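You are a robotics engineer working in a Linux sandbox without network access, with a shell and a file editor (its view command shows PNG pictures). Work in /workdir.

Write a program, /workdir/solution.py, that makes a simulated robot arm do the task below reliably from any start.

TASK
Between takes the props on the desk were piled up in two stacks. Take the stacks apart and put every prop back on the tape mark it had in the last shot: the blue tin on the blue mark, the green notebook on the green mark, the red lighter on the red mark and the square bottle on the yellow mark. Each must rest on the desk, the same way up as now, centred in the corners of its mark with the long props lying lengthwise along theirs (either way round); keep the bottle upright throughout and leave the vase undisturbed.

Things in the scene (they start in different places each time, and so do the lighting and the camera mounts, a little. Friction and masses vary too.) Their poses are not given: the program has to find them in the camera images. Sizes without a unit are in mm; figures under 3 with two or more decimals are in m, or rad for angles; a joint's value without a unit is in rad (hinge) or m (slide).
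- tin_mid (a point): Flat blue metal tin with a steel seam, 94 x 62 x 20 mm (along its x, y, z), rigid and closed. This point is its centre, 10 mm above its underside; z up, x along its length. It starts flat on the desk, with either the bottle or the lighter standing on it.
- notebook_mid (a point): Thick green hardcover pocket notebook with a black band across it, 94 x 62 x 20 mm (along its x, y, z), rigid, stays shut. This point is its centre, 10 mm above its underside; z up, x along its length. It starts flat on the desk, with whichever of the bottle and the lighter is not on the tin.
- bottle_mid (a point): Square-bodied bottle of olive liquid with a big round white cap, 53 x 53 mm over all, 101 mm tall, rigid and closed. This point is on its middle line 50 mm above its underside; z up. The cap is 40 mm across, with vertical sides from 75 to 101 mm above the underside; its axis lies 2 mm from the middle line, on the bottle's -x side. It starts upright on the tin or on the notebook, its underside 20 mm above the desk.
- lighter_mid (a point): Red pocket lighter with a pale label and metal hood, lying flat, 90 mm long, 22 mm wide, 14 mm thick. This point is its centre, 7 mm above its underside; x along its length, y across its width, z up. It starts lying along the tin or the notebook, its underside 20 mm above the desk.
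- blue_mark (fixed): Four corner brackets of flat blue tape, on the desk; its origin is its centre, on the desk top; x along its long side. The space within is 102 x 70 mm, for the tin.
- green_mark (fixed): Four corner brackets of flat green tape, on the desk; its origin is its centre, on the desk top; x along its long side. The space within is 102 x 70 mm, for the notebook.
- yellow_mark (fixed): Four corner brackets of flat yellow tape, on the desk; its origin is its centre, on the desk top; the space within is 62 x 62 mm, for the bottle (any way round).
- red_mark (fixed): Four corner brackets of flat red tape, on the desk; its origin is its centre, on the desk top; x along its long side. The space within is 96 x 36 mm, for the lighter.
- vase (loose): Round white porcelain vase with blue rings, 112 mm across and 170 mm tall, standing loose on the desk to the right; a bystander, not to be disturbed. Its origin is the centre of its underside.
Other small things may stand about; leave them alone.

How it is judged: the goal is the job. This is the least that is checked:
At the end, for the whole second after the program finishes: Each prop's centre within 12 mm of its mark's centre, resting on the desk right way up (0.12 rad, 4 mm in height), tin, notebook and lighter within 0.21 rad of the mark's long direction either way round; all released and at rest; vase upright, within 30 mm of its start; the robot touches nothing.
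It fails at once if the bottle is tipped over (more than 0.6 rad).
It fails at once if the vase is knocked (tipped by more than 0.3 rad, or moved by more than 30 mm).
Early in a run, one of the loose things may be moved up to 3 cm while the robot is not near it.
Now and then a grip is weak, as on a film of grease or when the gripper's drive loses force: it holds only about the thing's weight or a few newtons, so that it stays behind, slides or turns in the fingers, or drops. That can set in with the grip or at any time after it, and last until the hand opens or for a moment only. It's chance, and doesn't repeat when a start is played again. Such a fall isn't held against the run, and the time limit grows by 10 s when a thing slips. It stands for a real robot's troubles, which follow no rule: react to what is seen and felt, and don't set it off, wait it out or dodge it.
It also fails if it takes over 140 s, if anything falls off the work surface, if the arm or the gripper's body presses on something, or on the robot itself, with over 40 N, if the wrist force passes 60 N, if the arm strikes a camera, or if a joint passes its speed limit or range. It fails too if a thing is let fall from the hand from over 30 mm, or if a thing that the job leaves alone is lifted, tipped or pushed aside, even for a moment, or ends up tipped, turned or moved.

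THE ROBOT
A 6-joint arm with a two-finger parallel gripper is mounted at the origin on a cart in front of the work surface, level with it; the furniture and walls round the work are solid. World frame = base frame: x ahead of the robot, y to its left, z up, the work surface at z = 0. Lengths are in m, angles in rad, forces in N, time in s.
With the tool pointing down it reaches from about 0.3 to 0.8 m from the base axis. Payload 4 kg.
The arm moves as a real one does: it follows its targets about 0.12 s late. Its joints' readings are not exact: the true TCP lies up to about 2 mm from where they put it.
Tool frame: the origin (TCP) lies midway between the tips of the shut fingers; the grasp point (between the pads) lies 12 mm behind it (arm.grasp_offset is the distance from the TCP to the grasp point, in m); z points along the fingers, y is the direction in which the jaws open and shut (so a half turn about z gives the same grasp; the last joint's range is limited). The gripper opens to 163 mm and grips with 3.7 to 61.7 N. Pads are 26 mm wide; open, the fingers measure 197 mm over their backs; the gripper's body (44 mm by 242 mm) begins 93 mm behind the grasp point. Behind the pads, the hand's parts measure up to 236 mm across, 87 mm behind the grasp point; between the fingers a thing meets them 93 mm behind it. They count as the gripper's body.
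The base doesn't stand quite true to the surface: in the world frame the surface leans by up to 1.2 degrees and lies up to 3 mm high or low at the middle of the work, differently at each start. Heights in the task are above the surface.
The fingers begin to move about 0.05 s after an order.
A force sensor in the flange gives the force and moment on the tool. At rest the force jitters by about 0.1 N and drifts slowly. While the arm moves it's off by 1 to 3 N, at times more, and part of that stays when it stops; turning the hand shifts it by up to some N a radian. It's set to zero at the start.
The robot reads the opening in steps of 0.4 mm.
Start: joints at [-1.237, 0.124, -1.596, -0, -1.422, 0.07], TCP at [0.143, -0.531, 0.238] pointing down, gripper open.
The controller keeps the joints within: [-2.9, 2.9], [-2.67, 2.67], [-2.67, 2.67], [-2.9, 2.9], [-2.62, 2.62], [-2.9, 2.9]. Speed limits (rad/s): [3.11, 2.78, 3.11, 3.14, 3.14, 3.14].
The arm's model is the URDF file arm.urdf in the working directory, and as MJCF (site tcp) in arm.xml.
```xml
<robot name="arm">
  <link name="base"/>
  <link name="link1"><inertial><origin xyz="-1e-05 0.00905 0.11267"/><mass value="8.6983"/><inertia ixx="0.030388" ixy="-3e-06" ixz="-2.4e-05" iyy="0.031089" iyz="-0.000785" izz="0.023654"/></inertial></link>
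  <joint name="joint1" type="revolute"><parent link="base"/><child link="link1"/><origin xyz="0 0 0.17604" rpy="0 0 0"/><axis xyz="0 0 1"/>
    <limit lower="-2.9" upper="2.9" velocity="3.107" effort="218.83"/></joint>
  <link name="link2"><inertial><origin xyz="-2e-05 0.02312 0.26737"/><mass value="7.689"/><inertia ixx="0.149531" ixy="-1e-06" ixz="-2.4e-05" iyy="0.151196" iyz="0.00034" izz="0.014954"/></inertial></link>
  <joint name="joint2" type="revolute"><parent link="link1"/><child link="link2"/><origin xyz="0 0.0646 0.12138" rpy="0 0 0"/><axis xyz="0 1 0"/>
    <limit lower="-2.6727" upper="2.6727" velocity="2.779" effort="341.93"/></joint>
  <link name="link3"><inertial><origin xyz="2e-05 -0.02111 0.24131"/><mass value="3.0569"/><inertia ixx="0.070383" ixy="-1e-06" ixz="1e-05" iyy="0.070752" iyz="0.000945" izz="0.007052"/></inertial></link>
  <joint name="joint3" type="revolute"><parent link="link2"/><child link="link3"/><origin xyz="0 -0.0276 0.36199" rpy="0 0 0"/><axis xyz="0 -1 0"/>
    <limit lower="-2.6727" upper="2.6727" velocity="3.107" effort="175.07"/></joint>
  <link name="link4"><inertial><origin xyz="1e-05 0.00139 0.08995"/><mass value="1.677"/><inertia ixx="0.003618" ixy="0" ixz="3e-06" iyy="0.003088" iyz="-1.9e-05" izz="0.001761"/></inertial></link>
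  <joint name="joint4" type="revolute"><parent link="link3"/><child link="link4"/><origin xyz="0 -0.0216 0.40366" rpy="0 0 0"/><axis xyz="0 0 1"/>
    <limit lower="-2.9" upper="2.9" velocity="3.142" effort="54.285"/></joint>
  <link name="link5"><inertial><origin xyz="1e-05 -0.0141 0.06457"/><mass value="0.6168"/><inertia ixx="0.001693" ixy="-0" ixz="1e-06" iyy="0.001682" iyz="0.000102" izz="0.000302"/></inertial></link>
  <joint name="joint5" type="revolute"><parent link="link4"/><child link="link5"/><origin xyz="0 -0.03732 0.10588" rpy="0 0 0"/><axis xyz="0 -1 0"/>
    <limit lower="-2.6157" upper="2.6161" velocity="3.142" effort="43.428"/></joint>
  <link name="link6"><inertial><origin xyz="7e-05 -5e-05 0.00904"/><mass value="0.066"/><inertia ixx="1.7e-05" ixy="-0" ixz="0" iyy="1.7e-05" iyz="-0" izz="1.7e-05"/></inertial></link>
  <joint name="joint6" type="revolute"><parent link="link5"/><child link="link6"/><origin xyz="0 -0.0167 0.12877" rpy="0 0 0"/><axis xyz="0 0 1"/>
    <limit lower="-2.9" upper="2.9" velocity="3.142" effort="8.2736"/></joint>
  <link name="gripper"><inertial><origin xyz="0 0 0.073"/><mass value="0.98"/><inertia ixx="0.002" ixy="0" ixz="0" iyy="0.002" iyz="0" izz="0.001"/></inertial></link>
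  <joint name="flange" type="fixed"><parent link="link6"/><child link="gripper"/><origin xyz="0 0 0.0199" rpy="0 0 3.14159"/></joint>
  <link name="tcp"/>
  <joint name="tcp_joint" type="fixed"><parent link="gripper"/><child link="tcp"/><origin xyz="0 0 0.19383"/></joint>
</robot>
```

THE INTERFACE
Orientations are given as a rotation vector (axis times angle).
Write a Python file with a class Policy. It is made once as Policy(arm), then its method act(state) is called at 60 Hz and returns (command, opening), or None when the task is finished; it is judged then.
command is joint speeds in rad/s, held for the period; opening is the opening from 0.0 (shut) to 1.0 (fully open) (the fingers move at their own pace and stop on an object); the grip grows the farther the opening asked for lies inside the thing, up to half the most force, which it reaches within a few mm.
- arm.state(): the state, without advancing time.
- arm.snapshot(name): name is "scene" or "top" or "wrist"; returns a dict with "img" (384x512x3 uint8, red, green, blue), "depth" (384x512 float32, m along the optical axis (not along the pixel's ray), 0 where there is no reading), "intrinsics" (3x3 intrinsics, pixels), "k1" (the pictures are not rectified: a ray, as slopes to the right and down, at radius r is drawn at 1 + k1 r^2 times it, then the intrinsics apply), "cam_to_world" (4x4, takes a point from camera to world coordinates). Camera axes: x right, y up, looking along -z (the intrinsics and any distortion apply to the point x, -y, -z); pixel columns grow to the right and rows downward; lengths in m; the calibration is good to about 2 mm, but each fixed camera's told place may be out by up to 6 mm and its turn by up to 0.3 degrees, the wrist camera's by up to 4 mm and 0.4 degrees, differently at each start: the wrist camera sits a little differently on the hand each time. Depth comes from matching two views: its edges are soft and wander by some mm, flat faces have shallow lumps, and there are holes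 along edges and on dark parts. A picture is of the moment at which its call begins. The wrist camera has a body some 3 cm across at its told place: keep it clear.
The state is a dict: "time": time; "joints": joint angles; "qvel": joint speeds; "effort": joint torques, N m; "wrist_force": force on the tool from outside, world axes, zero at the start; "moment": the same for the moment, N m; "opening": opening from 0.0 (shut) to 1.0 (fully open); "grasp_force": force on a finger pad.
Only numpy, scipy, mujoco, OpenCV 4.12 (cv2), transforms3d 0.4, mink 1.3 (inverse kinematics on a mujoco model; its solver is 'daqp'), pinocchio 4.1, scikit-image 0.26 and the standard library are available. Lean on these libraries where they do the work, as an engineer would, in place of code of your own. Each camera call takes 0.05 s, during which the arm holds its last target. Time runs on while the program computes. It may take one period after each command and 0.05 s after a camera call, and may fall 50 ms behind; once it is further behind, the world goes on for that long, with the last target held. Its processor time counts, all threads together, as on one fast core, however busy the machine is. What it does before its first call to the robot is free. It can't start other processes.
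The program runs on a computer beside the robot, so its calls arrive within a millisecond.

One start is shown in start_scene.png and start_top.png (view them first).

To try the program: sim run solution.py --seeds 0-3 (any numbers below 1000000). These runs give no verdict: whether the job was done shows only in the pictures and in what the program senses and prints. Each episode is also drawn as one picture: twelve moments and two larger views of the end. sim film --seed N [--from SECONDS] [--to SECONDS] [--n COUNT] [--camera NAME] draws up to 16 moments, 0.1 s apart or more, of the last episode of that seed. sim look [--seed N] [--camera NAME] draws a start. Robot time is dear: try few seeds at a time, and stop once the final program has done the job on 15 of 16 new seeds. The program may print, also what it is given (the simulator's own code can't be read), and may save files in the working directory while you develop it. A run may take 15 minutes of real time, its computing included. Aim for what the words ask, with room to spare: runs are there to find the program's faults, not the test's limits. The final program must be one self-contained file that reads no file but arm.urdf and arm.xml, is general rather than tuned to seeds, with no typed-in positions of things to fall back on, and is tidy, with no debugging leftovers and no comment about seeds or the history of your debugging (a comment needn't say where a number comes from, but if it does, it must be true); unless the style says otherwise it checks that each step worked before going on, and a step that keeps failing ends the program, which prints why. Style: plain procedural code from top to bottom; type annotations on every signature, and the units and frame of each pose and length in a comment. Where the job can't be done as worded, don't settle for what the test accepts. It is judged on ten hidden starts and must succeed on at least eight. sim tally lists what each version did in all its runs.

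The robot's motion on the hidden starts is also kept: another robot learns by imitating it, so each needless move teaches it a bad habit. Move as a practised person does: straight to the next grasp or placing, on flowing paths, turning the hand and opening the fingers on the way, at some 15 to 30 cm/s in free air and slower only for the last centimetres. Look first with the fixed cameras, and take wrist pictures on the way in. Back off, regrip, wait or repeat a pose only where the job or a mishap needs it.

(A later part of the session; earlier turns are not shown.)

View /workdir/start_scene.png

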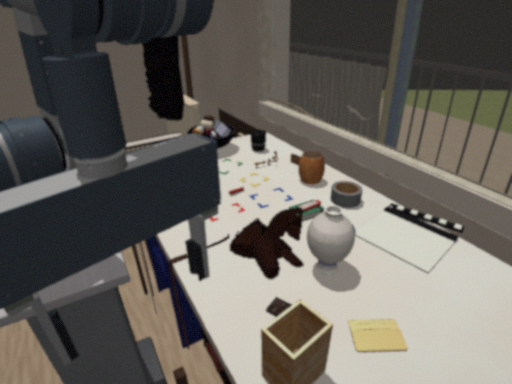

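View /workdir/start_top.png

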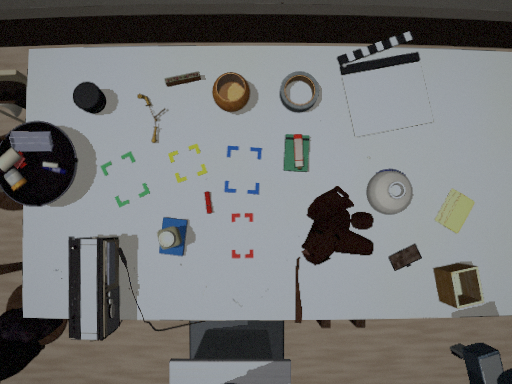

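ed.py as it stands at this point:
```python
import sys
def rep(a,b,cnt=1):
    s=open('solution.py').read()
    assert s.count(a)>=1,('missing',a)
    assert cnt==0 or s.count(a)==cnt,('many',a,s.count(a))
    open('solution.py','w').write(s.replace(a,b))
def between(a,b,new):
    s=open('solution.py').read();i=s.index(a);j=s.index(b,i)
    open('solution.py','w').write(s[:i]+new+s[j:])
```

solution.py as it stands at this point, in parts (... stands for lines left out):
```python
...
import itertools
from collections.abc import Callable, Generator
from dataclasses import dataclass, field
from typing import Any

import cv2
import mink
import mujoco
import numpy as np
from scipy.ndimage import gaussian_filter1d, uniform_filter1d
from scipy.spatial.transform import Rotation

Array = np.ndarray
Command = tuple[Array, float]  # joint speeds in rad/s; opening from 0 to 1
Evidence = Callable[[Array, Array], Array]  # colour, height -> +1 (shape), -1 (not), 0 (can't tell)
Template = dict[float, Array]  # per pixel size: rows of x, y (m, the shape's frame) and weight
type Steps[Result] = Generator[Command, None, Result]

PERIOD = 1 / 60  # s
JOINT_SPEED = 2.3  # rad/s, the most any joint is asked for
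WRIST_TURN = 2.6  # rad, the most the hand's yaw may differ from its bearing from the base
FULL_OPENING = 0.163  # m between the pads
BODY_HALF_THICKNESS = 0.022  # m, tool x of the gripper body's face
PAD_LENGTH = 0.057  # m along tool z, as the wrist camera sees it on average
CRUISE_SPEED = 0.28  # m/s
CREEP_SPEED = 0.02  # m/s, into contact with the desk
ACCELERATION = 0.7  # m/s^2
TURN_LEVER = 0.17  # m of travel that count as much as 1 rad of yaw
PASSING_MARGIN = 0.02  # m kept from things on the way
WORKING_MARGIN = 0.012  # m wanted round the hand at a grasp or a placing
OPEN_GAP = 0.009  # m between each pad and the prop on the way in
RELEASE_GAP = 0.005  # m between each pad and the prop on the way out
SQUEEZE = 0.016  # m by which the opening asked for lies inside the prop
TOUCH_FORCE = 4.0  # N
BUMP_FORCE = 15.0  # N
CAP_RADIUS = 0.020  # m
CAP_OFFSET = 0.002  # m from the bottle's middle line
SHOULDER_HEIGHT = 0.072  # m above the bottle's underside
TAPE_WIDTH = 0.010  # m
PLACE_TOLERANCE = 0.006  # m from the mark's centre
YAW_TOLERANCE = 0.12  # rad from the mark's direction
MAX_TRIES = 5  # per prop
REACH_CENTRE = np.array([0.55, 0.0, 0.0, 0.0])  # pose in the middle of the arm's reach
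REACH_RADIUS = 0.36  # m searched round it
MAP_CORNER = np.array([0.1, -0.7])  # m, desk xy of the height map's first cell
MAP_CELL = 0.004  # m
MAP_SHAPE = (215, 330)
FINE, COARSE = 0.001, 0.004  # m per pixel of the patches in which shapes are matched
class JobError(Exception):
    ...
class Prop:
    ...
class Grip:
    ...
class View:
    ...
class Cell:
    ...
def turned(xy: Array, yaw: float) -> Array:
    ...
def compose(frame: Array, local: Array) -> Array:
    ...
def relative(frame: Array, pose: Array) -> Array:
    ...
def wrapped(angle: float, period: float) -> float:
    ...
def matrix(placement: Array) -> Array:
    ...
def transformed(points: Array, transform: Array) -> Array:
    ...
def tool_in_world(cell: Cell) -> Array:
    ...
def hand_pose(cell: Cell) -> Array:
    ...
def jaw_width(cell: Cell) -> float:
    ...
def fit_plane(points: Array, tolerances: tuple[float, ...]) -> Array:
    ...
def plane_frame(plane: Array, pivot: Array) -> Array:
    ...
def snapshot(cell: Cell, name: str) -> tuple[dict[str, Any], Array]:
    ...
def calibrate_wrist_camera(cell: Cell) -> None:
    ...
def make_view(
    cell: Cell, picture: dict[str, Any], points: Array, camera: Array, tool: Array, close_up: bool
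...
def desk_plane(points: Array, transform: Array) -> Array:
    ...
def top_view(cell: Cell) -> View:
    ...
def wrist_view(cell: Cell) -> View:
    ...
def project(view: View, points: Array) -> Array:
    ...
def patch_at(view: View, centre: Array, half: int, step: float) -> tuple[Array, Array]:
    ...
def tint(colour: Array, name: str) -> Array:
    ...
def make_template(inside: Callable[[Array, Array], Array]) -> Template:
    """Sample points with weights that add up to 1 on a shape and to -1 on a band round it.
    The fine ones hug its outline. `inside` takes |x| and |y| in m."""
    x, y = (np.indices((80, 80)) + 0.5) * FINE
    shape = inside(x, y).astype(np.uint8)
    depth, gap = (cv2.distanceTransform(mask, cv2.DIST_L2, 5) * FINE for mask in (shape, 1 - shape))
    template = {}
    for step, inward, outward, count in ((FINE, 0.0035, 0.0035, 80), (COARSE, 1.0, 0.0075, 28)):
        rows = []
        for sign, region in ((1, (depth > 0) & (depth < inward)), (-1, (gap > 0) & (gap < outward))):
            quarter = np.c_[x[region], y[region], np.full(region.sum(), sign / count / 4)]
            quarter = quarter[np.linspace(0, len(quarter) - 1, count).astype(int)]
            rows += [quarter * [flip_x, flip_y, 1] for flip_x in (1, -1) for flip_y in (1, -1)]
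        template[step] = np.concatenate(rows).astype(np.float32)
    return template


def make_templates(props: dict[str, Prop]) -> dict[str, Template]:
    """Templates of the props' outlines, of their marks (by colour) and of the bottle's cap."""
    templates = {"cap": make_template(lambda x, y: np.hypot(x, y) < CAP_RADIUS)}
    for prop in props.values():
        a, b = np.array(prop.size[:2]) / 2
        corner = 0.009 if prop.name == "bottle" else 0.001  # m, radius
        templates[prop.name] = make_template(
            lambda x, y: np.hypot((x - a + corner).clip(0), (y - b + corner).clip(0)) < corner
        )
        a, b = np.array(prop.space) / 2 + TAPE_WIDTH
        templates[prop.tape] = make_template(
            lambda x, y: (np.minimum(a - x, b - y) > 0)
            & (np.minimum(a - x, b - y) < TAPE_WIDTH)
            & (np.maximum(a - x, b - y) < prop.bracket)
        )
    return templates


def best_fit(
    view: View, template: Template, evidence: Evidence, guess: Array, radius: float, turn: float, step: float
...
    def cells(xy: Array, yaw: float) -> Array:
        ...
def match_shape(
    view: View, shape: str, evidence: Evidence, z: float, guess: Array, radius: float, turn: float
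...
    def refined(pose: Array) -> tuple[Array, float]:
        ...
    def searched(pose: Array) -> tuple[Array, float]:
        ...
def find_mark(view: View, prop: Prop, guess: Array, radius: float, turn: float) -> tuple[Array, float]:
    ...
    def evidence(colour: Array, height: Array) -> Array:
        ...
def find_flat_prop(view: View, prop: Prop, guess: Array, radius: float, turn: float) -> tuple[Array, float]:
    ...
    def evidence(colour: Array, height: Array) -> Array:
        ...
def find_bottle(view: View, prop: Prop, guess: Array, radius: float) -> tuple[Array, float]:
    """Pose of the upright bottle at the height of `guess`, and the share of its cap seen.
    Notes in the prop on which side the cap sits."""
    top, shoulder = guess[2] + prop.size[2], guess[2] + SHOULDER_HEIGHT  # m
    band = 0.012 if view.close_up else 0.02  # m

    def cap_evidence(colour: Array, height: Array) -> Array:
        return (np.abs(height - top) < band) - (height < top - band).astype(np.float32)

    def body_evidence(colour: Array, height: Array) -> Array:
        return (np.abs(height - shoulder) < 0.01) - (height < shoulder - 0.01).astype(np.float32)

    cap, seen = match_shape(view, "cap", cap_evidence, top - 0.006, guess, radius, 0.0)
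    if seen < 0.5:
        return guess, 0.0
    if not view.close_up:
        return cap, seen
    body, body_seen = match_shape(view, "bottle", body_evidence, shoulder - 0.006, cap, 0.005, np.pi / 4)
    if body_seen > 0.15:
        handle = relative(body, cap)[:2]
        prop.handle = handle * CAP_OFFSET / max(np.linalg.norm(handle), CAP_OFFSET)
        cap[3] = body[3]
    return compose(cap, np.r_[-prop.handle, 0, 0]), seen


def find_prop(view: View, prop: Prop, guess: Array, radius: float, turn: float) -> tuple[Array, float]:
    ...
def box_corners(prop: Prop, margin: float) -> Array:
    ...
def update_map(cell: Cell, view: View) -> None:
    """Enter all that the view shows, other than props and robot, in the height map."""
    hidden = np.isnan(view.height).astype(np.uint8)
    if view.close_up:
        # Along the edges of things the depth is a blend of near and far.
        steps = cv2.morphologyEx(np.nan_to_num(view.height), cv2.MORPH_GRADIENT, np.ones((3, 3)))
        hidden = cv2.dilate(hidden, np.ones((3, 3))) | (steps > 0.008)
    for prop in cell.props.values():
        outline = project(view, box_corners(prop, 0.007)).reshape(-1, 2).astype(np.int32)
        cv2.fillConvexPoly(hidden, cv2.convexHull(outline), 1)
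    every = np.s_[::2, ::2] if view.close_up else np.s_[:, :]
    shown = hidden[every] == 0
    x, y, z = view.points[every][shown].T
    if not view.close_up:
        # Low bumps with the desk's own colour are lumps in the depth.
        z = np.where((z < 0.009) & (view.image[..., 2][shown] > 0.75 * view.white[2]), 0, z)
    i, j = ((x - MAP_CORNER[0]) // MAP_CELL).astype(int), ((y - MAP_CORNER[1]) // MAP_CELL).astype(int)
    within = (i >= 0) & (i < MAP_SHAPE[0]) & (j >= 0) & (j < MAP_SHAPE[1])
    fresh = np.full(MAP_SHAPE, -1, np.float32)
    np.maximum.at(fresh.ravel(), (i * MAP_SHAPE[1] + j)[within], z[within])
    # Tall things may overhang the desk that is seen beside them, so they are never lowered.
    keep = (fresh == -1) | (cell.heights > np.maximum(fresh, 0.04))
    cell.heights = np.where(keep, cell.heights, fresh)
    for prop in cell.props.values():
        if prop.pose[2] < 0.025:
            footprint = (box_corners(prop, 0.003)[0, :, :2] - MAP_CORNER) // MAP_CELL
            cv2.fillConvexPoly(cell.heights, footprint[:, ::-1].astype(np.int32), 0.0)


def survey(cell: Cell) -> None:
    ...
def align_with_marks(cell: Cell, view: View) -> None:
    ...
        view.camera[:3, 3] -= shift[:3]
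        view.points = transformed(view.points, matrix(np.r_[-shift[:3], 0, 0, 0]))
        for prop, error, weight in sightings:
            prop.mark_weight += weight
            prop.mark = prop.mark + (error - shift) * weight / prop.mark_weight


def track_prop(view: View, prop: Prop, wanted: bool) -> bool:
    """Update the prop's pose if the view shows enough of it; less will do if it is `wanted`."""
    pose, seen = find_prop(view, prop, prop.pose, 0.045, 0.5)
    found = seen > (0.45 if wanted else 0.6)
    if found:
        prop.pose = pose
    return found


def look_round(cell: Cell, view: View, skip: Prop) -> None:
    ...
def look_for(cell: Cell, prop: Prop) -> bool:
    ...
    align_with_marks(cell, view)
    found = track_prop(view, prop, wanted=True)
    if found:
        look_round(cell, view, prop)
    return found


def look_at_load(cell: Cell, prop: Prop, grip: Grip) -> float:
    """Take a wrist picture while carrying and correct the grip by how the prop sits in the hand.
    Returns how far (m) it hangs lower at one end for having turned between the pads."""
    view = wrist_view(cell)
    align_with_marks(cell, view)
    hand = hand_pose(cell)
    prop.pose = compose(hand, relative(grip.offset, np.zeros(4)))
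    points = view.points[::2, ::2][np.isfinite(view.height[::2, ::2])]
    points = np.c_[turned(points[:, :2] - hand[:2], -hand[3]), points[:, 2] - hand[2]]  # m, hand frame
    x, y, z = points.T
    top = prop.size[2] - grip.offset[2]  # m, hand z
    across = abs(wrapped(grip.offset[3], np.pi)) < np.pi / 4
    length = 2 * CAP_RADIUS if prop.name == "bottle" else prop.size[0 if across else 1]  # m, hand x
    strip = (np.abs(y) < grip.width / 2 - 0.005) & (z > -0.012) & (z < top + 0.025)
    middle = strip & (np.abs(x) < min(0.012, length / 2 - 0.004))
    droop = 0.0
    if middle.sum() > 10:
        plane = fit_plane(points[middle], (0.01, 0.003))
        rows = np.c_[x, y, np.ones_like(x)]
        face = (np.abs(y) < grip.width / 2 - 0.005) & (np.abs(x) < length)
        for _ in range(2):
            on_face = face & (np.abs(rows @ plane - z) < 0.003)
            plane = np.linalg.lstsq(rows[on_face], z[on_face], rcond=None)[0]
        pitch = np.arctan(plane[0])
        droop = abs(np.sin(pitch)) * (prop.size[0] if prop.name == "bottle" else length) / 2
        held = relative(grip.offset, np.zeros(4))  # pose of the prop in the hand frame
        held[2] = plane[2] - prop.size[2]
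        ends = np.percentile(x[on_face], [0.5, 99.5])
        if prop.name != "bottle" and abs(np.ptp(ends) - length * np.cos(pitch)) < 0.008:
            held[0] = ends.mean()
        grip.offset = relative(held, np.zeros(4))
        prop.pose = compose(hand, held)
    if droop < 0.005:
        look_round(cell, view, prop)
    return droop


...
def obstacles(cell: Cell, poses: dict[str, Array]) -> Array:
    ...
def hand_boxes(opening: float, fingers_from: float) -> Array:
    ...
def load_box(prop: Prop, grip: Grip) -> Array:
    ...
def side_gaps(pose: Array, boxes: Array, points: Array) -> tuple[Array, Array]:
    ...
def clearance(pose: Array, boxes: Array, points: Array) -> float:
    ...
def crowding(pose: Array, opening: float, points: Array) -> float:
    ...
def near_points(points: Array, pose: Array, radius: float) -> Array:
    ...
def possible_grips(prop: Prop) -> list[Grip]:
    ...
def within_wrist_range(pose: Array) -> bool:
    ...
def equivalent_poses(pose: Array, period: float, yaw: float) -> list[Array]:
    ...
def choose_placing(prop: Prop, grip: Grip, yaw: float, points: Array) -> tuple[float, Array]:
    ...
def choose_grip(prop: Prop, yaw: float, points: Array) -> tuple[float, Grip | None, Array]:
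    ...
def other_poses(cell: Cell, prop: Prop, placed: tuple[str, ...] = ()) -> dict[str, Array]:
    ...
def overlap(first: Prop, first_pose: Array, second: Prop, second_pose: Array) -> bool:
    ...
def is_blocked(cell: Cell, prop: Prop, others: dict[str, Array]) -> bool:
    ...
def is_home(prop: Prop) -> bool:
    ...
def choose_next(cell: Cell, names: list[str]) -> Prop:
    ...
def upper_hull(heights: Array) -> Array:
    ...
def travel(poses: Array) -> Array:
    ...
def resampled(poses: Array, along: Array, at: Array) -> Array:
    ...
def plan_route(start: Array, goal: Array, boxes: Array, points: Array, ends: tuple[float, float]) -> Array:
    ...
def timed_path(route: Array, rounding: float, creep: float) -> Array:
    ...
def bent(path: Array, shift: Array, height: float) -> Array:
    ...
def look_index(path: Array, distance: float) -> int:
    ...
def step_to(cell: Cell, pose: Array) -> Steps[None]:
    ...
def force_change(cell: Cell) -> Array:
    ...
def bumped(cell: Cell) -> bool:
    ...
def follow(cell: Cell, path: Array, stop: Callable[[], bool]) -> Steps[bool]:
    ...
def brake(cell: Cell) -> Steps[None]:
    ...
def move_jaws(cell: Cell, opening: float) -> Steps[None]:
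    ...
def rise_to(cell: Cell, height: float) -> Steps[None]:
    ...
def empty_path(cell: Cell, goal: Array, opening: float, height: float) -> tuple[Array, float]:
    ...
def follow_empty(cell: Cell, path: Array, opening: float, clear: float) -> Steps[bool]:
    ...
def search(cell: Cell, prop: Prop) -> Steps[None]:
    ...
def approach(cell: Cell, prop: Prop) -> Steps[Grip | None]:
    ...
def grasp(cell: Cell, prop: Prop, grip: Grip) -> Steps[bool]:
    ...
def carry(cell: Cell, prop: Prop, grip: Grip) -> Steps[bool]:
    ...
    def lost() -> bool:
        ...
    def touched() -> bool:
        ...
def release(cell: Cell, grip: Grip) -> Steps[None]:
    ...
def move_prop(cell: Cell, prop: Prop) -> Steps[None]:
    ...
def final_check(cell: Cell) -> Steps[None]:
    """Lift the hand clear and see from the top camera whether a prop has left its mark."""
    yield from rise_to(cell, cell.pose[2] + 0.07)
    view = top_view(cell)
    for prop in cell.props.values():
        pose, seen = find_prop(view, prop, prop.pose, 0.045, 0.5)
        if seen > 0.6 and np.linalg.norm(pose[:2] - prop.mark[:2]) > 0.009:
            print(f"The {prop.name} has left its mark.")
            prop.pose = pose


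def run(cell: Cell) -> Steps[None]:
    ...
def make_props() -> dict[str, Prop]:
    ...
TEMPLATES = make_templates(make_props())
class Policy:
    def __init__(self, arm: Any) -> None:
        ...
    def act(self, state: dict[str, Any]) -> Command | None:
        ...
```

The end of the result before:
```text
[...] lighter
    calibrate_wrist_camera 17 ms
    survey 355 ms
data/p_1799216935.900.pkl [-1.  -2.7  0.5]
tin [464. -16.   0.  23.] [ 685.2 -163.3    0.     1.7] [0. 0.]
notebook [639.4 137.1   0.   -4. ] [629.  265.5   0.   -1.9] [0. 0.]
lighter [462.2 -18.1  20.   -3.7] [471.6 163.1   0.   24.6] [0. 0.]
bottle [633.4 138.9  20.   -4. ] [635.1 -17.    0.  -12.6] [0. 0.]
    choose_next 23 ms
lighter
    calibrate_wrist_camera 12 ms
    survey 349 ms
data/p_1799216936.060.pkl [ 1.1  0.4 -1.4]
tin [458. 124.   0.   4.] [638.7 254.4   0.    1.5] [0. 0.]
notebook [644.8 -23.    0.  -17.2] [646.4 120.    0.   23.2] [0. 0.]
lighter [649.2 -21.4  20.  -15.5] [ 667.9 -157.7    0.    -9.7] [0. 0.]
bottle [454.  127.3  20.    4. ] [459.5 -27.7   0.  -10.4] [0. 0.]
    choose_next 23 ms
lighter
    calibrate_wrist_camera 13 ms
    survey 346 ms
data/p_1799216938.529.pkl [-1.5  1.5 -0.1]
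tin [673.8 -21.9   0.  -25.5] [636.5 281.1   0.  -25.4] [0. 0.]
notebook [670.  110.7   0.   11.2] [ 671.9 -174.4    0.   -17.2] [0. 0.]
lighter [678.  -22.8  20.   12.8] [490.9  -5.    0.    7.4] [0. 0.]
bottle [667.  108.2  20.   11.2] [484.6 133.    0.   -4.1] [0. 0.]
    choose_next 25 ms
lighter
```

```bash
cd /workdir; cat > e.py <<'E'
from ed import *
rep('''from scipy.spatial.transform import Rotation
''','''from scipy.spatial.transform import Rotation
from scipy.stats import qmc
''')
between('    x, y = (np.indices((80, 80))','    return template\n','''    shape = inside(*(np.indices((80, 80)) + 0.5) * FINE).astype(np.uint8)  # one quarter of it
    i, j = (80 * qmc.Halton(2, scramble=False).random(6000)).T
    depth, gap = (
        FINE * cv2.distanceTransform(mask, cv2.DIST_L2, 5)[i.astype(int), j.astype(int)]
        for mask in (shape, 1 - shape)
    )
    template = {}
    for step, inward, outward, count in ((FINE, 0.0035, 0.0035, 80), (COARSE, 1.0, 0.0075, 28)):
        rows = []
        for sign, region in ((1, (depth > 0) & (depth < inward)), (-1, (gap > 0) & (gap < outward))):
            xy = FINE * np.c_[i, j][region][:count]
            quarter = np.c_[xy, np.full(len(xy), sign / len(xy) / 4)]
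            rows += [quarter * [flip_x, flip_y, 1] for flip_x in (1, -1) for flip_y in (1, -1)]
        template[step] = np.concatenate(rows).astype(np.float32)
''')
rep('''    if not view.close_up:
        return cap, seen
    body, body_seen = match_shape(view, "bottle", body_evidence, shoulder - 0.006, cap, 0.005, np.pi / 4)
    if body_seen > 0.15:
        handle = relative(body, cap)[:2]
        prop.handle = handle * CAP_OFFSET / max(np.linalg.norm(handle), CAP_OFFSET)
        cap[3] = body[3]
''','''    # The square body shows truly only to a close look from nearly overhead.
    sight = view.camera[:3, 3] - [*cap[:2], shoulder]
    if view.close_up and np.linalg.norm(sight[:2]) < 0.6 * sight[2]:
        body, body_seen = match_shape(view, "bottle", body_evidence, shoulder - 0.006, cap, 0.004, np.pi / 4)
        if body_seen > 0.15:
            handle = relative(body, cap)[:2]
            prop.handle = handle * CAP_OFFSET / max(np.linalg.norm(handle), CAP_OFFSET)
            cap[3] = body[3]
''')
between('def track_prop','def look_at_load','''def note_if_moved(view: View, prop: Prop) -> None:
    """Update the prop's pose if the view shows clearly that it has been moved."""
    pose, seen = find_prop(view, prop, prop.pose, 0.045, 0.5)
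    turn = abs(wrapped(pose[3] - prop.pose[3], prop.symmetry))
    if seen > 0.55 and (np.linalg.norm(pose[:2] - prop.pose[:2]) > 0.009 or turn > 0.25):
        print(f"The {prop.name} has been moved.")
        prop.pose = pose


def look_round(cell: Cell, view: View, skip: Prop) -> None:
    """Update the other props near the hand and the height map from a wrist view."""
    for prop in cell.props.values():
        if prop is not skip and np.linalg.norm(prop.pose[:2] - cell.pose[:2]) < 0.2:
            note_if_moved(view, prop)
    update_map(cell, view)


def look_for(cell: Cell, prop: Prop) -> bool:
    """Take a wrist picture of a prop that is expected near its last known pose."""
    view = wrist_view(cell)
    align_with_marks(cell, view)
    pose, seen = find_prop(view, prop, prop.pose, 0.045, 0.5)
    if seen < 0.4:
        return False
    prop.pose = pose
    look_round(cell, view, prop)
    return True


''')
between('''        pose, seen = find_prop(view, prop, prop.pose, 0.045, 0.5)
        if seen > 0.6 and np''','def run(','''        note_if_moved(view, prop)


''')
E
python e.py; python off.py | sed -n 1,32p
cat > dbg_tail.py <<'E'

# ---- dev only
import pickle as _pk, time as _tm
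_f=lambda p:np.round(np.array(p)*[1000,1000,1000,57.3],1).tolist()
_LOG=[];_PICS=[];_C=[None];_EV=[]
def _t(): return round(_C[0].state['time'],2)
_pr=print
def print(*a): _pr(f'[{_t()}]',*a); _EV.append((_t(),' '.join(map(str,a))))
def _note(*a): _EV.append((_t(),' '.join(map(str,a))))
_snap=snapshot
def snapshot(cell,name):
    r=_snap(cell,name);_PICS.append((name,r[0],cell.state,cell.desk.copy(),cell.top_desk.copy(),cell.mount_error.copy(),cell.pose.copy(),{n:(p.pose.copy(),p.mark.copy()) for n,p in cell.props.items()}));return r
_fp=find_prop
def find_prop(view,prop,guess,r,t):
    p,s=_fp(view,prop,guess,r,t)
    if s>.3:_note('   find',prop.name,_f(p),'d',_f(p-guess),'seen %.2f'%s,'tomark',_f(np.r_[(p-prop.mark)[:3],wrapped(p[3]-prop.mark[3],prop.symmetry)]) if np.linalg.norm((p-prop.mark)[:2])<.03 else '')
    return p,s
_ll=look_at_load
def look_at_load(cell,prop,grip):
    o=grip.offset.copy();d=_ll(cell,prop,grip);_note('load',prop.name,_f(o),_f(grip.offset-o),'droop',d,'desk',np.round((cell.desk-cell.top_desk)[:3]*1000,1));return d
_gr=grasp
def grasp(cell,prop,grip):
    r=yield from _gr(cell,prop,grip);_note('grasp',prop.name,r,'w %.1f F %.1f'%(jaw_width(cell)*1000,cell.state['grasp_force']),_f(grip.offset),'rel',_f(relative(prop.pose,hand_pose(cell))));return r
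_rl=release
def release(cell,*a):
    g=a[-1];_note('release hand-z minus grip-z %.1f'%((hand_pose(cell)[2]-g.offset[2])*1000),'target %.1f'%((cell.pose[2]-g.offset[2])*1000),'dF',force_change(cell).round(1));r=yield from _rl(cell,*a);return r
_P=Policy
class Policy(_P):
    def act(s,st):
        _C[0]=s.cell;t=_tm.process_time();r=_P.act(s,st);c=s.cell
        _LOG.append((st,c.pose.copy(),c.opening,_tm.process_time()-t))
        if r is None:
            n=f'data/r_{_tm.time():.3f}.pkl';_pk.dump((_PICS,_LOG,_EV,c.heights),open(n,'wb'));_pr(n)
            _pr('final',*[f'{p.name} {_f(np.r_[(p.pose-p.mark)[:3],wrapped(p.pose[3]-p.mark[3],p.symmetry)])}' for p in c.props.values()])
        return r
E
cat > ev.py <<'E'
import pickle,sys,glob
for f in sys.argv[1:]:
    print(f)
    for t,e in pickle.load(open(f,'rb'))[2]: print(t,e)
E
cat solution.py dbg_tail.py > dev.py; sim run dev.py --seeds 0-1; python ev.py data/r_*
```

```text
    calibrate_wrist_camera 113 ms
    survey 366 ms
data/h_1799217153.089.pkl [ 0.4  1.3 -1.9]
tin [476.6 132.4   0.   -6.1] [628.5 133.1   0.   18.6] [0. 0.]
notebook [635.6 -32.    0.   -8.6] [493.9 -18.2   0.   15. ] [0. 0.]
lighter [473.8 131.4  20.   -1.2] [ 686.2 -176.9    0.    -0. ] [0. 0.]
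bottle [635.5 -33.7  20.   -8.6] [637.  258.    0.   -3.4] [0. 0.]
    choose_next 27 ms
bottle
hand [ 342.5 -315.4  231.9  -81.4] [ 0.   0.  -3.9] [8.6 0.  4.7]
     [0. 0.]
         green [-2.4  5.9  0.   0.6] 0.36 red [0.1 7.9 0.  0.6] 0.20
hand [608.6 -27.  239.1 -90. ] [ 0.4  2.6 -3.7] [28.8 11.7 16.3]
     tin [476.4 131.8   0.   -2.7] 0.04 notebook [636.6 -31.    0.1  -8.5] 0.40 bottle [637.7 -31.7  20.   -4.8] 0.83 [-2.  -0.3]
         blue [-0.9  0.5  0.   0. ] 0.79 green [-0.2 -0.4  0.   0. ] 0.74 red [1.  0.  0.  0.1] 0.92 yellow [-2.8  1.2  0.   0.4] 0.35
hand [608.3 -29.5 238.7  -0. ] [-0.1  2.7 -3.7] [ 9.8 12.8 17.1]
     tin [475.4 129.1   0.   -4.5] 0.24 notebook [635.4 -31.1   0.   -8.6] 0.30 lighter [474.8 130.9  18.7   0.3] 0.19 bottle [637.3 -31.4  20.   -5.8] 0.82 [-1.  -0.4]
         blue [-0.6  0.2  0.   0. ] 0.80 green [-0.1 -0.3  0.   0.1] 0.72 red [0.7 0.  0.  0.1] 0.92 yellow [-3.1  1.9  0.   0.3] 0.91
hand [612.2 -29.6 228.9  -0. ] [-0.   2.7 -3.6] [11.1 12.6 16.6]
     tin [473.6 129.4   0.   -6.3] 0.25 notebook [635.2 -31.6   0.1  -8.5] 0.29 lighter [476.  130.6  18.8   1.5] 0.26 bottle [636.9 -31.6  20.   -4.8] 0.88 [-0.9  0. ]
         blue [-0.3  0.2  0.   0. ] 0.80 green [-0.1 -0.2  0.   0. ] 0.73 red [ 0.3 -0.   0.   0.1] 0.93 yellow [-3.1  1.9  0.   0.4] 0.92
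hand [609.7 -29.6 148.2  -0. ] [-0.3  2.9 -3.3] [10.2 13.2 16.1]
     tin [482.4 125.5   0.  -13.6] 0.19 notebook [635.5 -31.9   0.   -7.5] 0.22 lighter [473.2 130.4  19.1  -1.1] 0.18 bottle [637.3 -31.5  20.   -3.4] 0.89 [-1.7 -0.3]
         blue [-0.2  0.2  0.   0. ] 0.80 green [-0. -0.  0.  0.] 0.76 red [ 0.2 -0.   0.   0. ] 0.94 yellow [-2.9  1.5  0.   0.1] 0.43
hand [460.1 130.2 236.8  -0. ] [ 1.4  4.3 -3. ] [ 8.4 10.7 13.6]
     tin [474.8 131.4   0.1  -6.1] 0.59 notebook [636.9 -31.1   0.   -7.1] 0.44 lighter [473.6 131.4  19.3  -0.7] 0.77 bottle [637.4 -31.   20.   -1.8] 0.67 [-1.9  0.7]
         blue [ 0.6 -0.3  0.   0. ] 0.65 green [ 0.9 -0.7  0.   0. ] 0.76 red [ 1.2 -0.2  0.   0.9] 0.49 yellow [-1.1  0.8  0.   0.5] 0.93
hand [460.3 129.5 223.9  -0. ] [ 1.6  4.3 -2.9] [10.3 13.7 13.7]
     tin [474.7 131.4   0.1  -6.2] 0.62 notebook [636.9 -30.9   0.   -7.4] 0.46 lighter [474.2 131.4  19.3   0.6] 0.72 bottle [633.8 -30.4  20.   37.7] 0.63 [ 1.9 -0.7]
         blue [ 0.3 -0.2  0.   0. ] 0.64 green [ 0.7 -0.5  0.   0. ] 0.76 red [ 1.  -0.3  0.   0.7] 0.49 yellow [-0.9  0.4  0.   0.3] 0.93
hand [458.2 128.4 144.9  -0. ] [ 1.6  4.1 -2.6] [15.5 11.7 13.6]
     tin [474.6 131.4   0.   -6.1] 0.62 notebook [636.4 -30.8   0.   -8.2] 0.38 lighter [474.7 131.5  19.3   0.2] 0.75 [ 1.9 -0.7]
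seed 0: ran (19.89 s, 0.21 s of it while the program computed)
  peaks (forces smoothed over 0.04 s; joint_speed as a share of its limit): {'wrist_N': 24.35, 'joint_speed': 0.32}
  printed:
    [18.48] All four props are on their marks.
    data/r_1799218142.519.pkl
    final tin [-1.7, 1.7, 0.0, -0.3] notebook [0.3, 0.2, 0.0, 0.0] lighter [0.0, 0.8, 0.0, -1.3] bottle [-0.3, -1.0, 0.0, 1.7]
seed 1: ran (20.34 s, 0.06 s of it while the program computed)
  peaks (forces smoothed over 0.04 s; joint_speed as a share of its limit): {'wrist_N': 38.85, 'joint_speed': 0.45}
  printed:
    [10.82] The bottle is not where it was; looking for it.
    [18.99] All four props are on their marks.
    data/r_1799218143.164.pkl
    final tin [-0.0, -0.1, 0.0, -1.1] notebook [0.1, 3.1, 0.0, 0.4] lighter [0.9, 2.3, 0.0, -1.8] bottle [1.9, 0.4, 0.0, -2.0]
seed 0 drawn, picture: /workdir/pics/film_8_0.png
seed 1 drawn, picture: /workdir/pics/film_8_1.png
2 run
data/r_1799218142.519.pkl
0.0    find tin [674.0, -21.1, 0.0, -25.6] d [124.0, -21.1, 0.0, -25.6] seen 0.66 tomark 
0.0    find notebook [670.0, 110.3, 0.0, 11.5] d [120.0, 110.3, 0.0, 11.5] seen 0.40 tomark 
0.0    find bottle [667.8, 105.0, 20.0, 11.5] d [-2.1, -5.2, 0.0, 0.0] seen 0.98 tomark 
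0.0    find lighter [678.5, -22.5, 20.0, 12.5] d [4.5, -1.3, 0.0, 38.1] seen 0.79 tomark 
3.14    find lighter [677.4, -21.4, 19.1, 12.6] d [-1.1, 1.0, -0.9, 0.2] seen 0.88 tomark 
3.14    find tin [673.1, -18.2, 0.0, -23.8] d [-0.9, 3.0, 0.0, 1.8] seen 0.62 tomark 
3.14    find notebook [666.0, 114.3, 0.0, 12.7] d [-4.0, 4.0, 0.0, 1.3] seen 0.42 tomark 
3.14    find bottle [665.1, 106.4, 20.0, 11.5] d [-2.7, 1.4, 0.0, 0.0] seen 0.54 tomark 
4.16 grasp lighter True w 21.4 F 30.8 [0.0, 0.0, 5.6, 0.0] rel [1.0, 0.6, 5.6, 0.1]
4.96    find tin [676.0, -18.5, 0.0, -24.0] d [2.0, 2.6, 0.0, 1.7] seen 0.99 tomark 
4.96    find notebook [668.5, 113.8, 0.0, 11.6] d [-1.5, 3.6, 0.0, 0.1] seen 0.32 tomark 
4.96 load lighter [0.0, 0.0, 5.6, 0.0] [-1.0, -0.0, -0.5, 0.0] droop 0.00024047132615287486 desk [-4.6  0.5 -3.3]
5.79 release hand-z minus grip-z -0.9 target -4.2 dF [-3.  -0.8 12.3]
5.96    find lighter [490.5, -5.0, 0.0, 7.0] d [-1.1, 0.9, 0.0, -0.5] seen 0.78 tomark [0.3, 0.7, 0.0, -1.3]
7.11    find bottle [671.6, 109.5, 20.0, -13.0] d [3.8, 4.5, 0.0, -24.5] seen 0.88 tomark 
7.11    find tin [679.0, -20.6, 0.0, -24.0] d [5.0, 0.6, 0.0, 1.7] seen 0.98 tomark 
7.94 grasp bottle True w 39.7 F 30.8 [-1.5, -0.8, 80.9, 24.5] rel [-1.6, -0.9, 80.9, 24.5]
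8.76    find notebook [671.1, 112.2, 0.0, 12.8] d [1.1, 1.9, 0.0, 1.3] seen 0.95 tomark 
8.76    find lighter [494.5, -7.0, 0.0, 7.1] d [4.0, -2.0, 0.0, 0.1] seen 0.81 tomark [4.1, -1.2, 0.0, -1.2]
8.76 load bottle [-1.5, -0.8, 80.9, 24.5] [0.0, 0.0, 1.0, 0.0] droop 4.5688527475188094e-05 desk [-5.3  1.5 -3.5]
9.59 release hand-z minus grip-z -1.3 target -4.5 dF [-0.  -1.1  6.8]
9.78    find bottle [482.9, 131.3, 0.0, -1.9] d [-1.5, -1.2, 0.0, 1.7] seen 0.95 tomark [-0.2, -1.2, 0.0, 1.7]
9.78    find notebook [669.4, 113.0, 0.0, 12.5] d [-0.6, 2.7, 0.0, 1.0] seen 0.38 tomark 
9.78    find lighter [491.1, -4.9, 0.0, 7.0] d [0.6, 0.1, 0.0, 0.1] seen 0.93 tomark [0.6, 0.9, 0.0, -1.3]
10.78    find notebook [670.9, 112.3, 0.0, 12.9] d [1.0, 2.0, 0.0, 1.5] seen 0.96 tomark 
10.78    find tin [678.4, -19.3, 0.0, -24.8] d [4.5, 1.9, 0.0, 0.8] seen 0.98 tomark 
11.62 grasp notebook True w 61.8 F 30.9 [0.0, 0.0, 8.0, -0.0] rel [1.3, 0.1, 8.0, 0.1]
12.82    find tin [675.0, -18.6, 0.0, -24.0] d [1.0, 2.5, 0.0, 1.7] seen 0.48 tomark 
12.82 load notebook [0.0, 0.0, 8.0, -0.0] [1.3, -0.0, -0.2, 0.0] droop 0.0002143147979671001 desk [-3.1  0.  -3.2]
13.69 release hand-z minus grip-z 0.0 target -5.0 dF [-4.6  2.1 15.2]
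13.86    find notebook [673.4, -173.5, 0.0, -16.2] d [-0.9, 1.0, 0.0, 0.1] seen 0.96 tomark [0.3, 0.2, 0.0, 0.0]
13.86    find tin [674.9, -23.5, 0.0, -24.9] d [0.9, -2.4, 0.0, 0.7] seen 0.30 tomark 
14.69    find tin [673.0, -20.5, 0.0, -23.7] d [-1.0, 0.7, 0.0, 1.9] seen 0.61 tomark 
14.69    find notebook [674.3, -174.3, 0.0, -16.3] d [0.9, -0.9, 0.0, -0.1] seen 0.88 tomark [1.3, -0.6, 0.0, -0.1]
15.53 grasp tin True w 61.8 F 30.8 [0.0, 0.0, 5.9, 0.0] rel [0.4, 0.6, 5.9, 0.0]
16.74 load tin [0.0, 0.0, 5.9, 0.0] [-1.9, -0.0, -0.1, 0.0] droop 0.000131417247031054 desk [-4.7  0.7 -3.2]
17.59 release hand-z minus grip-z 0.0 target -4.7 dF [-3.5 -1.2 12.7]
17.76    find tin [633.5, 283.8, 0.0, -25.5] d [-2.9, 1.2, 0.0, -0.1] seen 1.00 tomark [-1.7, 1.7, 0.0, -0.3]
18.48    find notebook [673.8, -175.7, 0.0, -18.1] d [0.5, -2.2, 0.0, -1.9] seen 0.90 tomark [0.8, -2.0, 0.0, -1.9]
18.48    find lighter [490.9, -9.6, 0.0, 7.6] d [0.4, -4.6, 0.0, 0.6] seen 0.61 tomark [0.4, -3.8, 0.0, -0.7]
18.48    find bottle [483.8, 128.0, 0.0, -1.9] d [0.9, -3.3, 0.0, 0.0] seen 0.96 tomark [0.6, -4.4, 0.0, 1.7]
18.48 All four props are on their marks.
data/r_1799218143.164.pkl
0.0    find tin [463.3, -15.4, 0.0, 22.3] d [-86.7, -15.4, 0.0, 22.3] seen 0.68 tomark 
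0.0    find notebook [639.6, 138.0, 0.0, -4.4] d [89.6, 138.0, 0.0, -4.4] seen 0.43 tomark 
0.0    find bottle [636.9, 137.4, 20.0, -4.4] d [-2.8, -0.6, 0.0, 0.0] seen 0.93 tomark 
0.0    find lighter [461.9, -18.3, 20.0, -3.4] d [-1.4, -3.0, 0.0, -25.7] seen 0.77 tomark 
2.58    find lighter [463.5, -20.3, 19.2, -1.8] d [1.7, -2.0, -0.8, 1.6] seen 0.88 tomark 
2.58    find tin [466.0, -16.4, 0.0, 24.1] d [2.8, -1.1, 0.0, 1.7] seen 0.60 tomark 
3.42 grasp lighter True w 21.4 F 30.8 [0.0, 0.0, 5.8, -0.0] rel [0.8, 0.8, 5.8, 0.2]
4.26    find tin [466.1, -16.6, 0.0, 24.0] d [2.8, -1.2, 0.0, 1.6] seen 0.98 tomark 
4.26 load lighter [0.0, 0.0, 5.8, -0.0] [-1.3, 0.0, -0.4, 0.0] droop 5.021256566140144e-05 desk [ 2.9 -5.6  3.5]
5.24 release hand-z minus grip-z -0.7 target -5.7 dF [-0.3  1.3  4.9]
5.41    find lighter [471.9, 165.0, 0.0, 23.5] d [-1.8, 1.5, 0.0, -1.3] seen 0.79 tomark [0.7, 2.1, 0.0, -1.7]
6.38    find tin [466.2, -16.1, 0.1, 23.9] d [3.0, -0.7, 0.1, 1.6] seen 0.40 tomark 
6.38    find lighter [471.1, 163.0, 0.0, 24.6] d [-0.8, -2.1, 0.0, 1.1] seen 0.91 tomark [-0.1, 0.1, 0.0, -0.7]
7.21 grasp tin True w 61.8 F 30.8 [0.0, 0.0, 7.5, -0.0] rel [2.5, 0.2, 7.5, 0.1]
8.31 load tin [0.0, 0.0, 7.5, -0.0] [2.8, -0.0, -0.4, 0.0] droop 5.092744510393933e-05 desk [ 3.7 -5.7  4.6]
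9.21 release hand-z minus grip-z 0.4 target -5.8 dF [-7.9  2.5 25.2]
9.38    find tin [686.3, -163.3, 0.0, 1.7] d [-0.7, 0.8, 0.0, 0.0] seen 0.98 tomark [0.1, -0.0, 0.0, -1.1]
10.82 The bottle is not where it was; looking for it.
11.57    find bottle [635.2, 140.6, 20.0, 31.2] d [-1.7, 3.2, 0.0, 35.6] seen 0.85 tomark 
11.57    find notebook [638.8, 139.3, 0.1, -4.1] d [-0.8, 1.4, 0.1, 0.3] seen 0.32 tomark 
11.57    find lighter [472.8, 162.9, 0.0, 24.4] d [0.8, -2.1, 0.0, 0.9] seen 0.91 tomark [1.6, 0.1, 0.0, -0.8]
11.57    find bottle [635.6, 140.4, 20.0, 32.4] d [0.4, -0.2, 0.0, 1.2] seen 0.82 tomark 
11.57    find notebook [638.7, 139.9, 0.0, -4.1] d [-1.0, 1.9, 0.0, 0.3] seen 0.32 tomark 
11.57    find lighter [473.2, 163.3, 0.0, 24.3] d [1.2, -1.7, 0.0, 0.8] seen 0.95 tomark [2.1, 0.5, 0.0, -0.9]
12.76 grasp bottle True w 39.7 F 30.2 [-1.2, -0.0, 80.2, -31.2] rel [-0.5, -0.3, 80.2, -31.2]
13.56    find notebook [638.0, 140.9, 0.0, -4.6] d [-1.7, 2.9, 0.0, -0.2] seen 0.42 tomark 
13.56 load bottle [-1.2, -0.0, 80.2, -31.2] [0.0, -0.0, 0.7, 0.0] droop 4.9612603383396936e-05 desk [ 3.6 -6.8  3.7]
14.51 release hand-z minus grip-z -0.8 target -5.6 dF [-0.8  2.  13.3]
14.69    find bottle [637.8, -16.2, 0.0, -13.8] d [0.2, -0.4, 0.0, -2.0] seen 0.86 tomark [1.9, 0.4, 0.0, -2.0]
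14.69    find tin [687.5, -162.3, 0.0, 2.0] d [1.2, 1.0, 0.0, 0.3] seen 0.80 tomark [1.2, 0.9, 0.0, -0.8]
15.72    find notebook [637.8, 140.9, 0.0, -4.3] d [-1.8, 3.0, 0.0, 0.1] seen 0.96 tomark 
15.72    find bottle [639.2, -16.3, 0.0, -16.2] d [1.4, -0.1, 0.0, -2.3] seen 0.80 tomark [3.3, 0.3, 0.0, -4.4]
16.64 grasp notebook True w 93.4 F 30.9 [0.0, 0.0, 7.7, -90.0] rel [2.0, -0.3, 7.7, -90.0]
17.23    find lighter [472.8, 163.7, 0.0, 24.9] d [0.9, -1.4, 0.0, 1.4] seen 0.91 tomark [1.7, 0.9, 0.0, -0.3]
17.23 load notebook [0.0, 0.0, 7.7, -90.0] [-0.0, 2.2, -0.2, 0.0] droop 9.81076335457235e-05 desk [ 3.7 -8.4  3.6]
18.11 release hand-z minus grip-z -0.2 target -5.5 dF [-4.  -1.5 16.6]
18.27    find notebook [626.8, 269.8, 0.0, -1.4] d [-1.4, 1.8, 0.0, 0.4] seen 0.94 tomark [0.1, 3.1, 0.0, 0.4]
18.27    find lighter [473.0, 163.9, 0.0, 24.7] d [1.0, -1.1, 0.0, 1.2] seen 0.63 tomark [1.9, 1.2, 0.0, -0.6]
18.99    find tin [684.8, -163.7, 0.0, -0.6] d [-1.5, -0.4, 0.0, -2.3] seen 0.98 tomark [-1.5, -0.5, 0.0, -3.4]
18.99    find notebook [628.8, 265.6, 0.0, -2.7] d [2.0, -4.1, 0.0, -1.3] seen 0.79 tomark [2.1, -1.0, 0.0, -0.8]
18.99    find lighter [474.7, 166.2, 0.0, 18.0] d [2.7, 1.1, 0.0, -5.4] seen 0.89 tomark [3.6, 3.4, 0.0, -7.2]
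18.99    find bottle [635.2, -18.2, 0.0, -13.8] d [-2.6, -2.0, 0.0, 0.0] seen 0.98 tomark [-0.7, -1.6, 0.0, -2.0]
18.99 All four props are on their marks.
```

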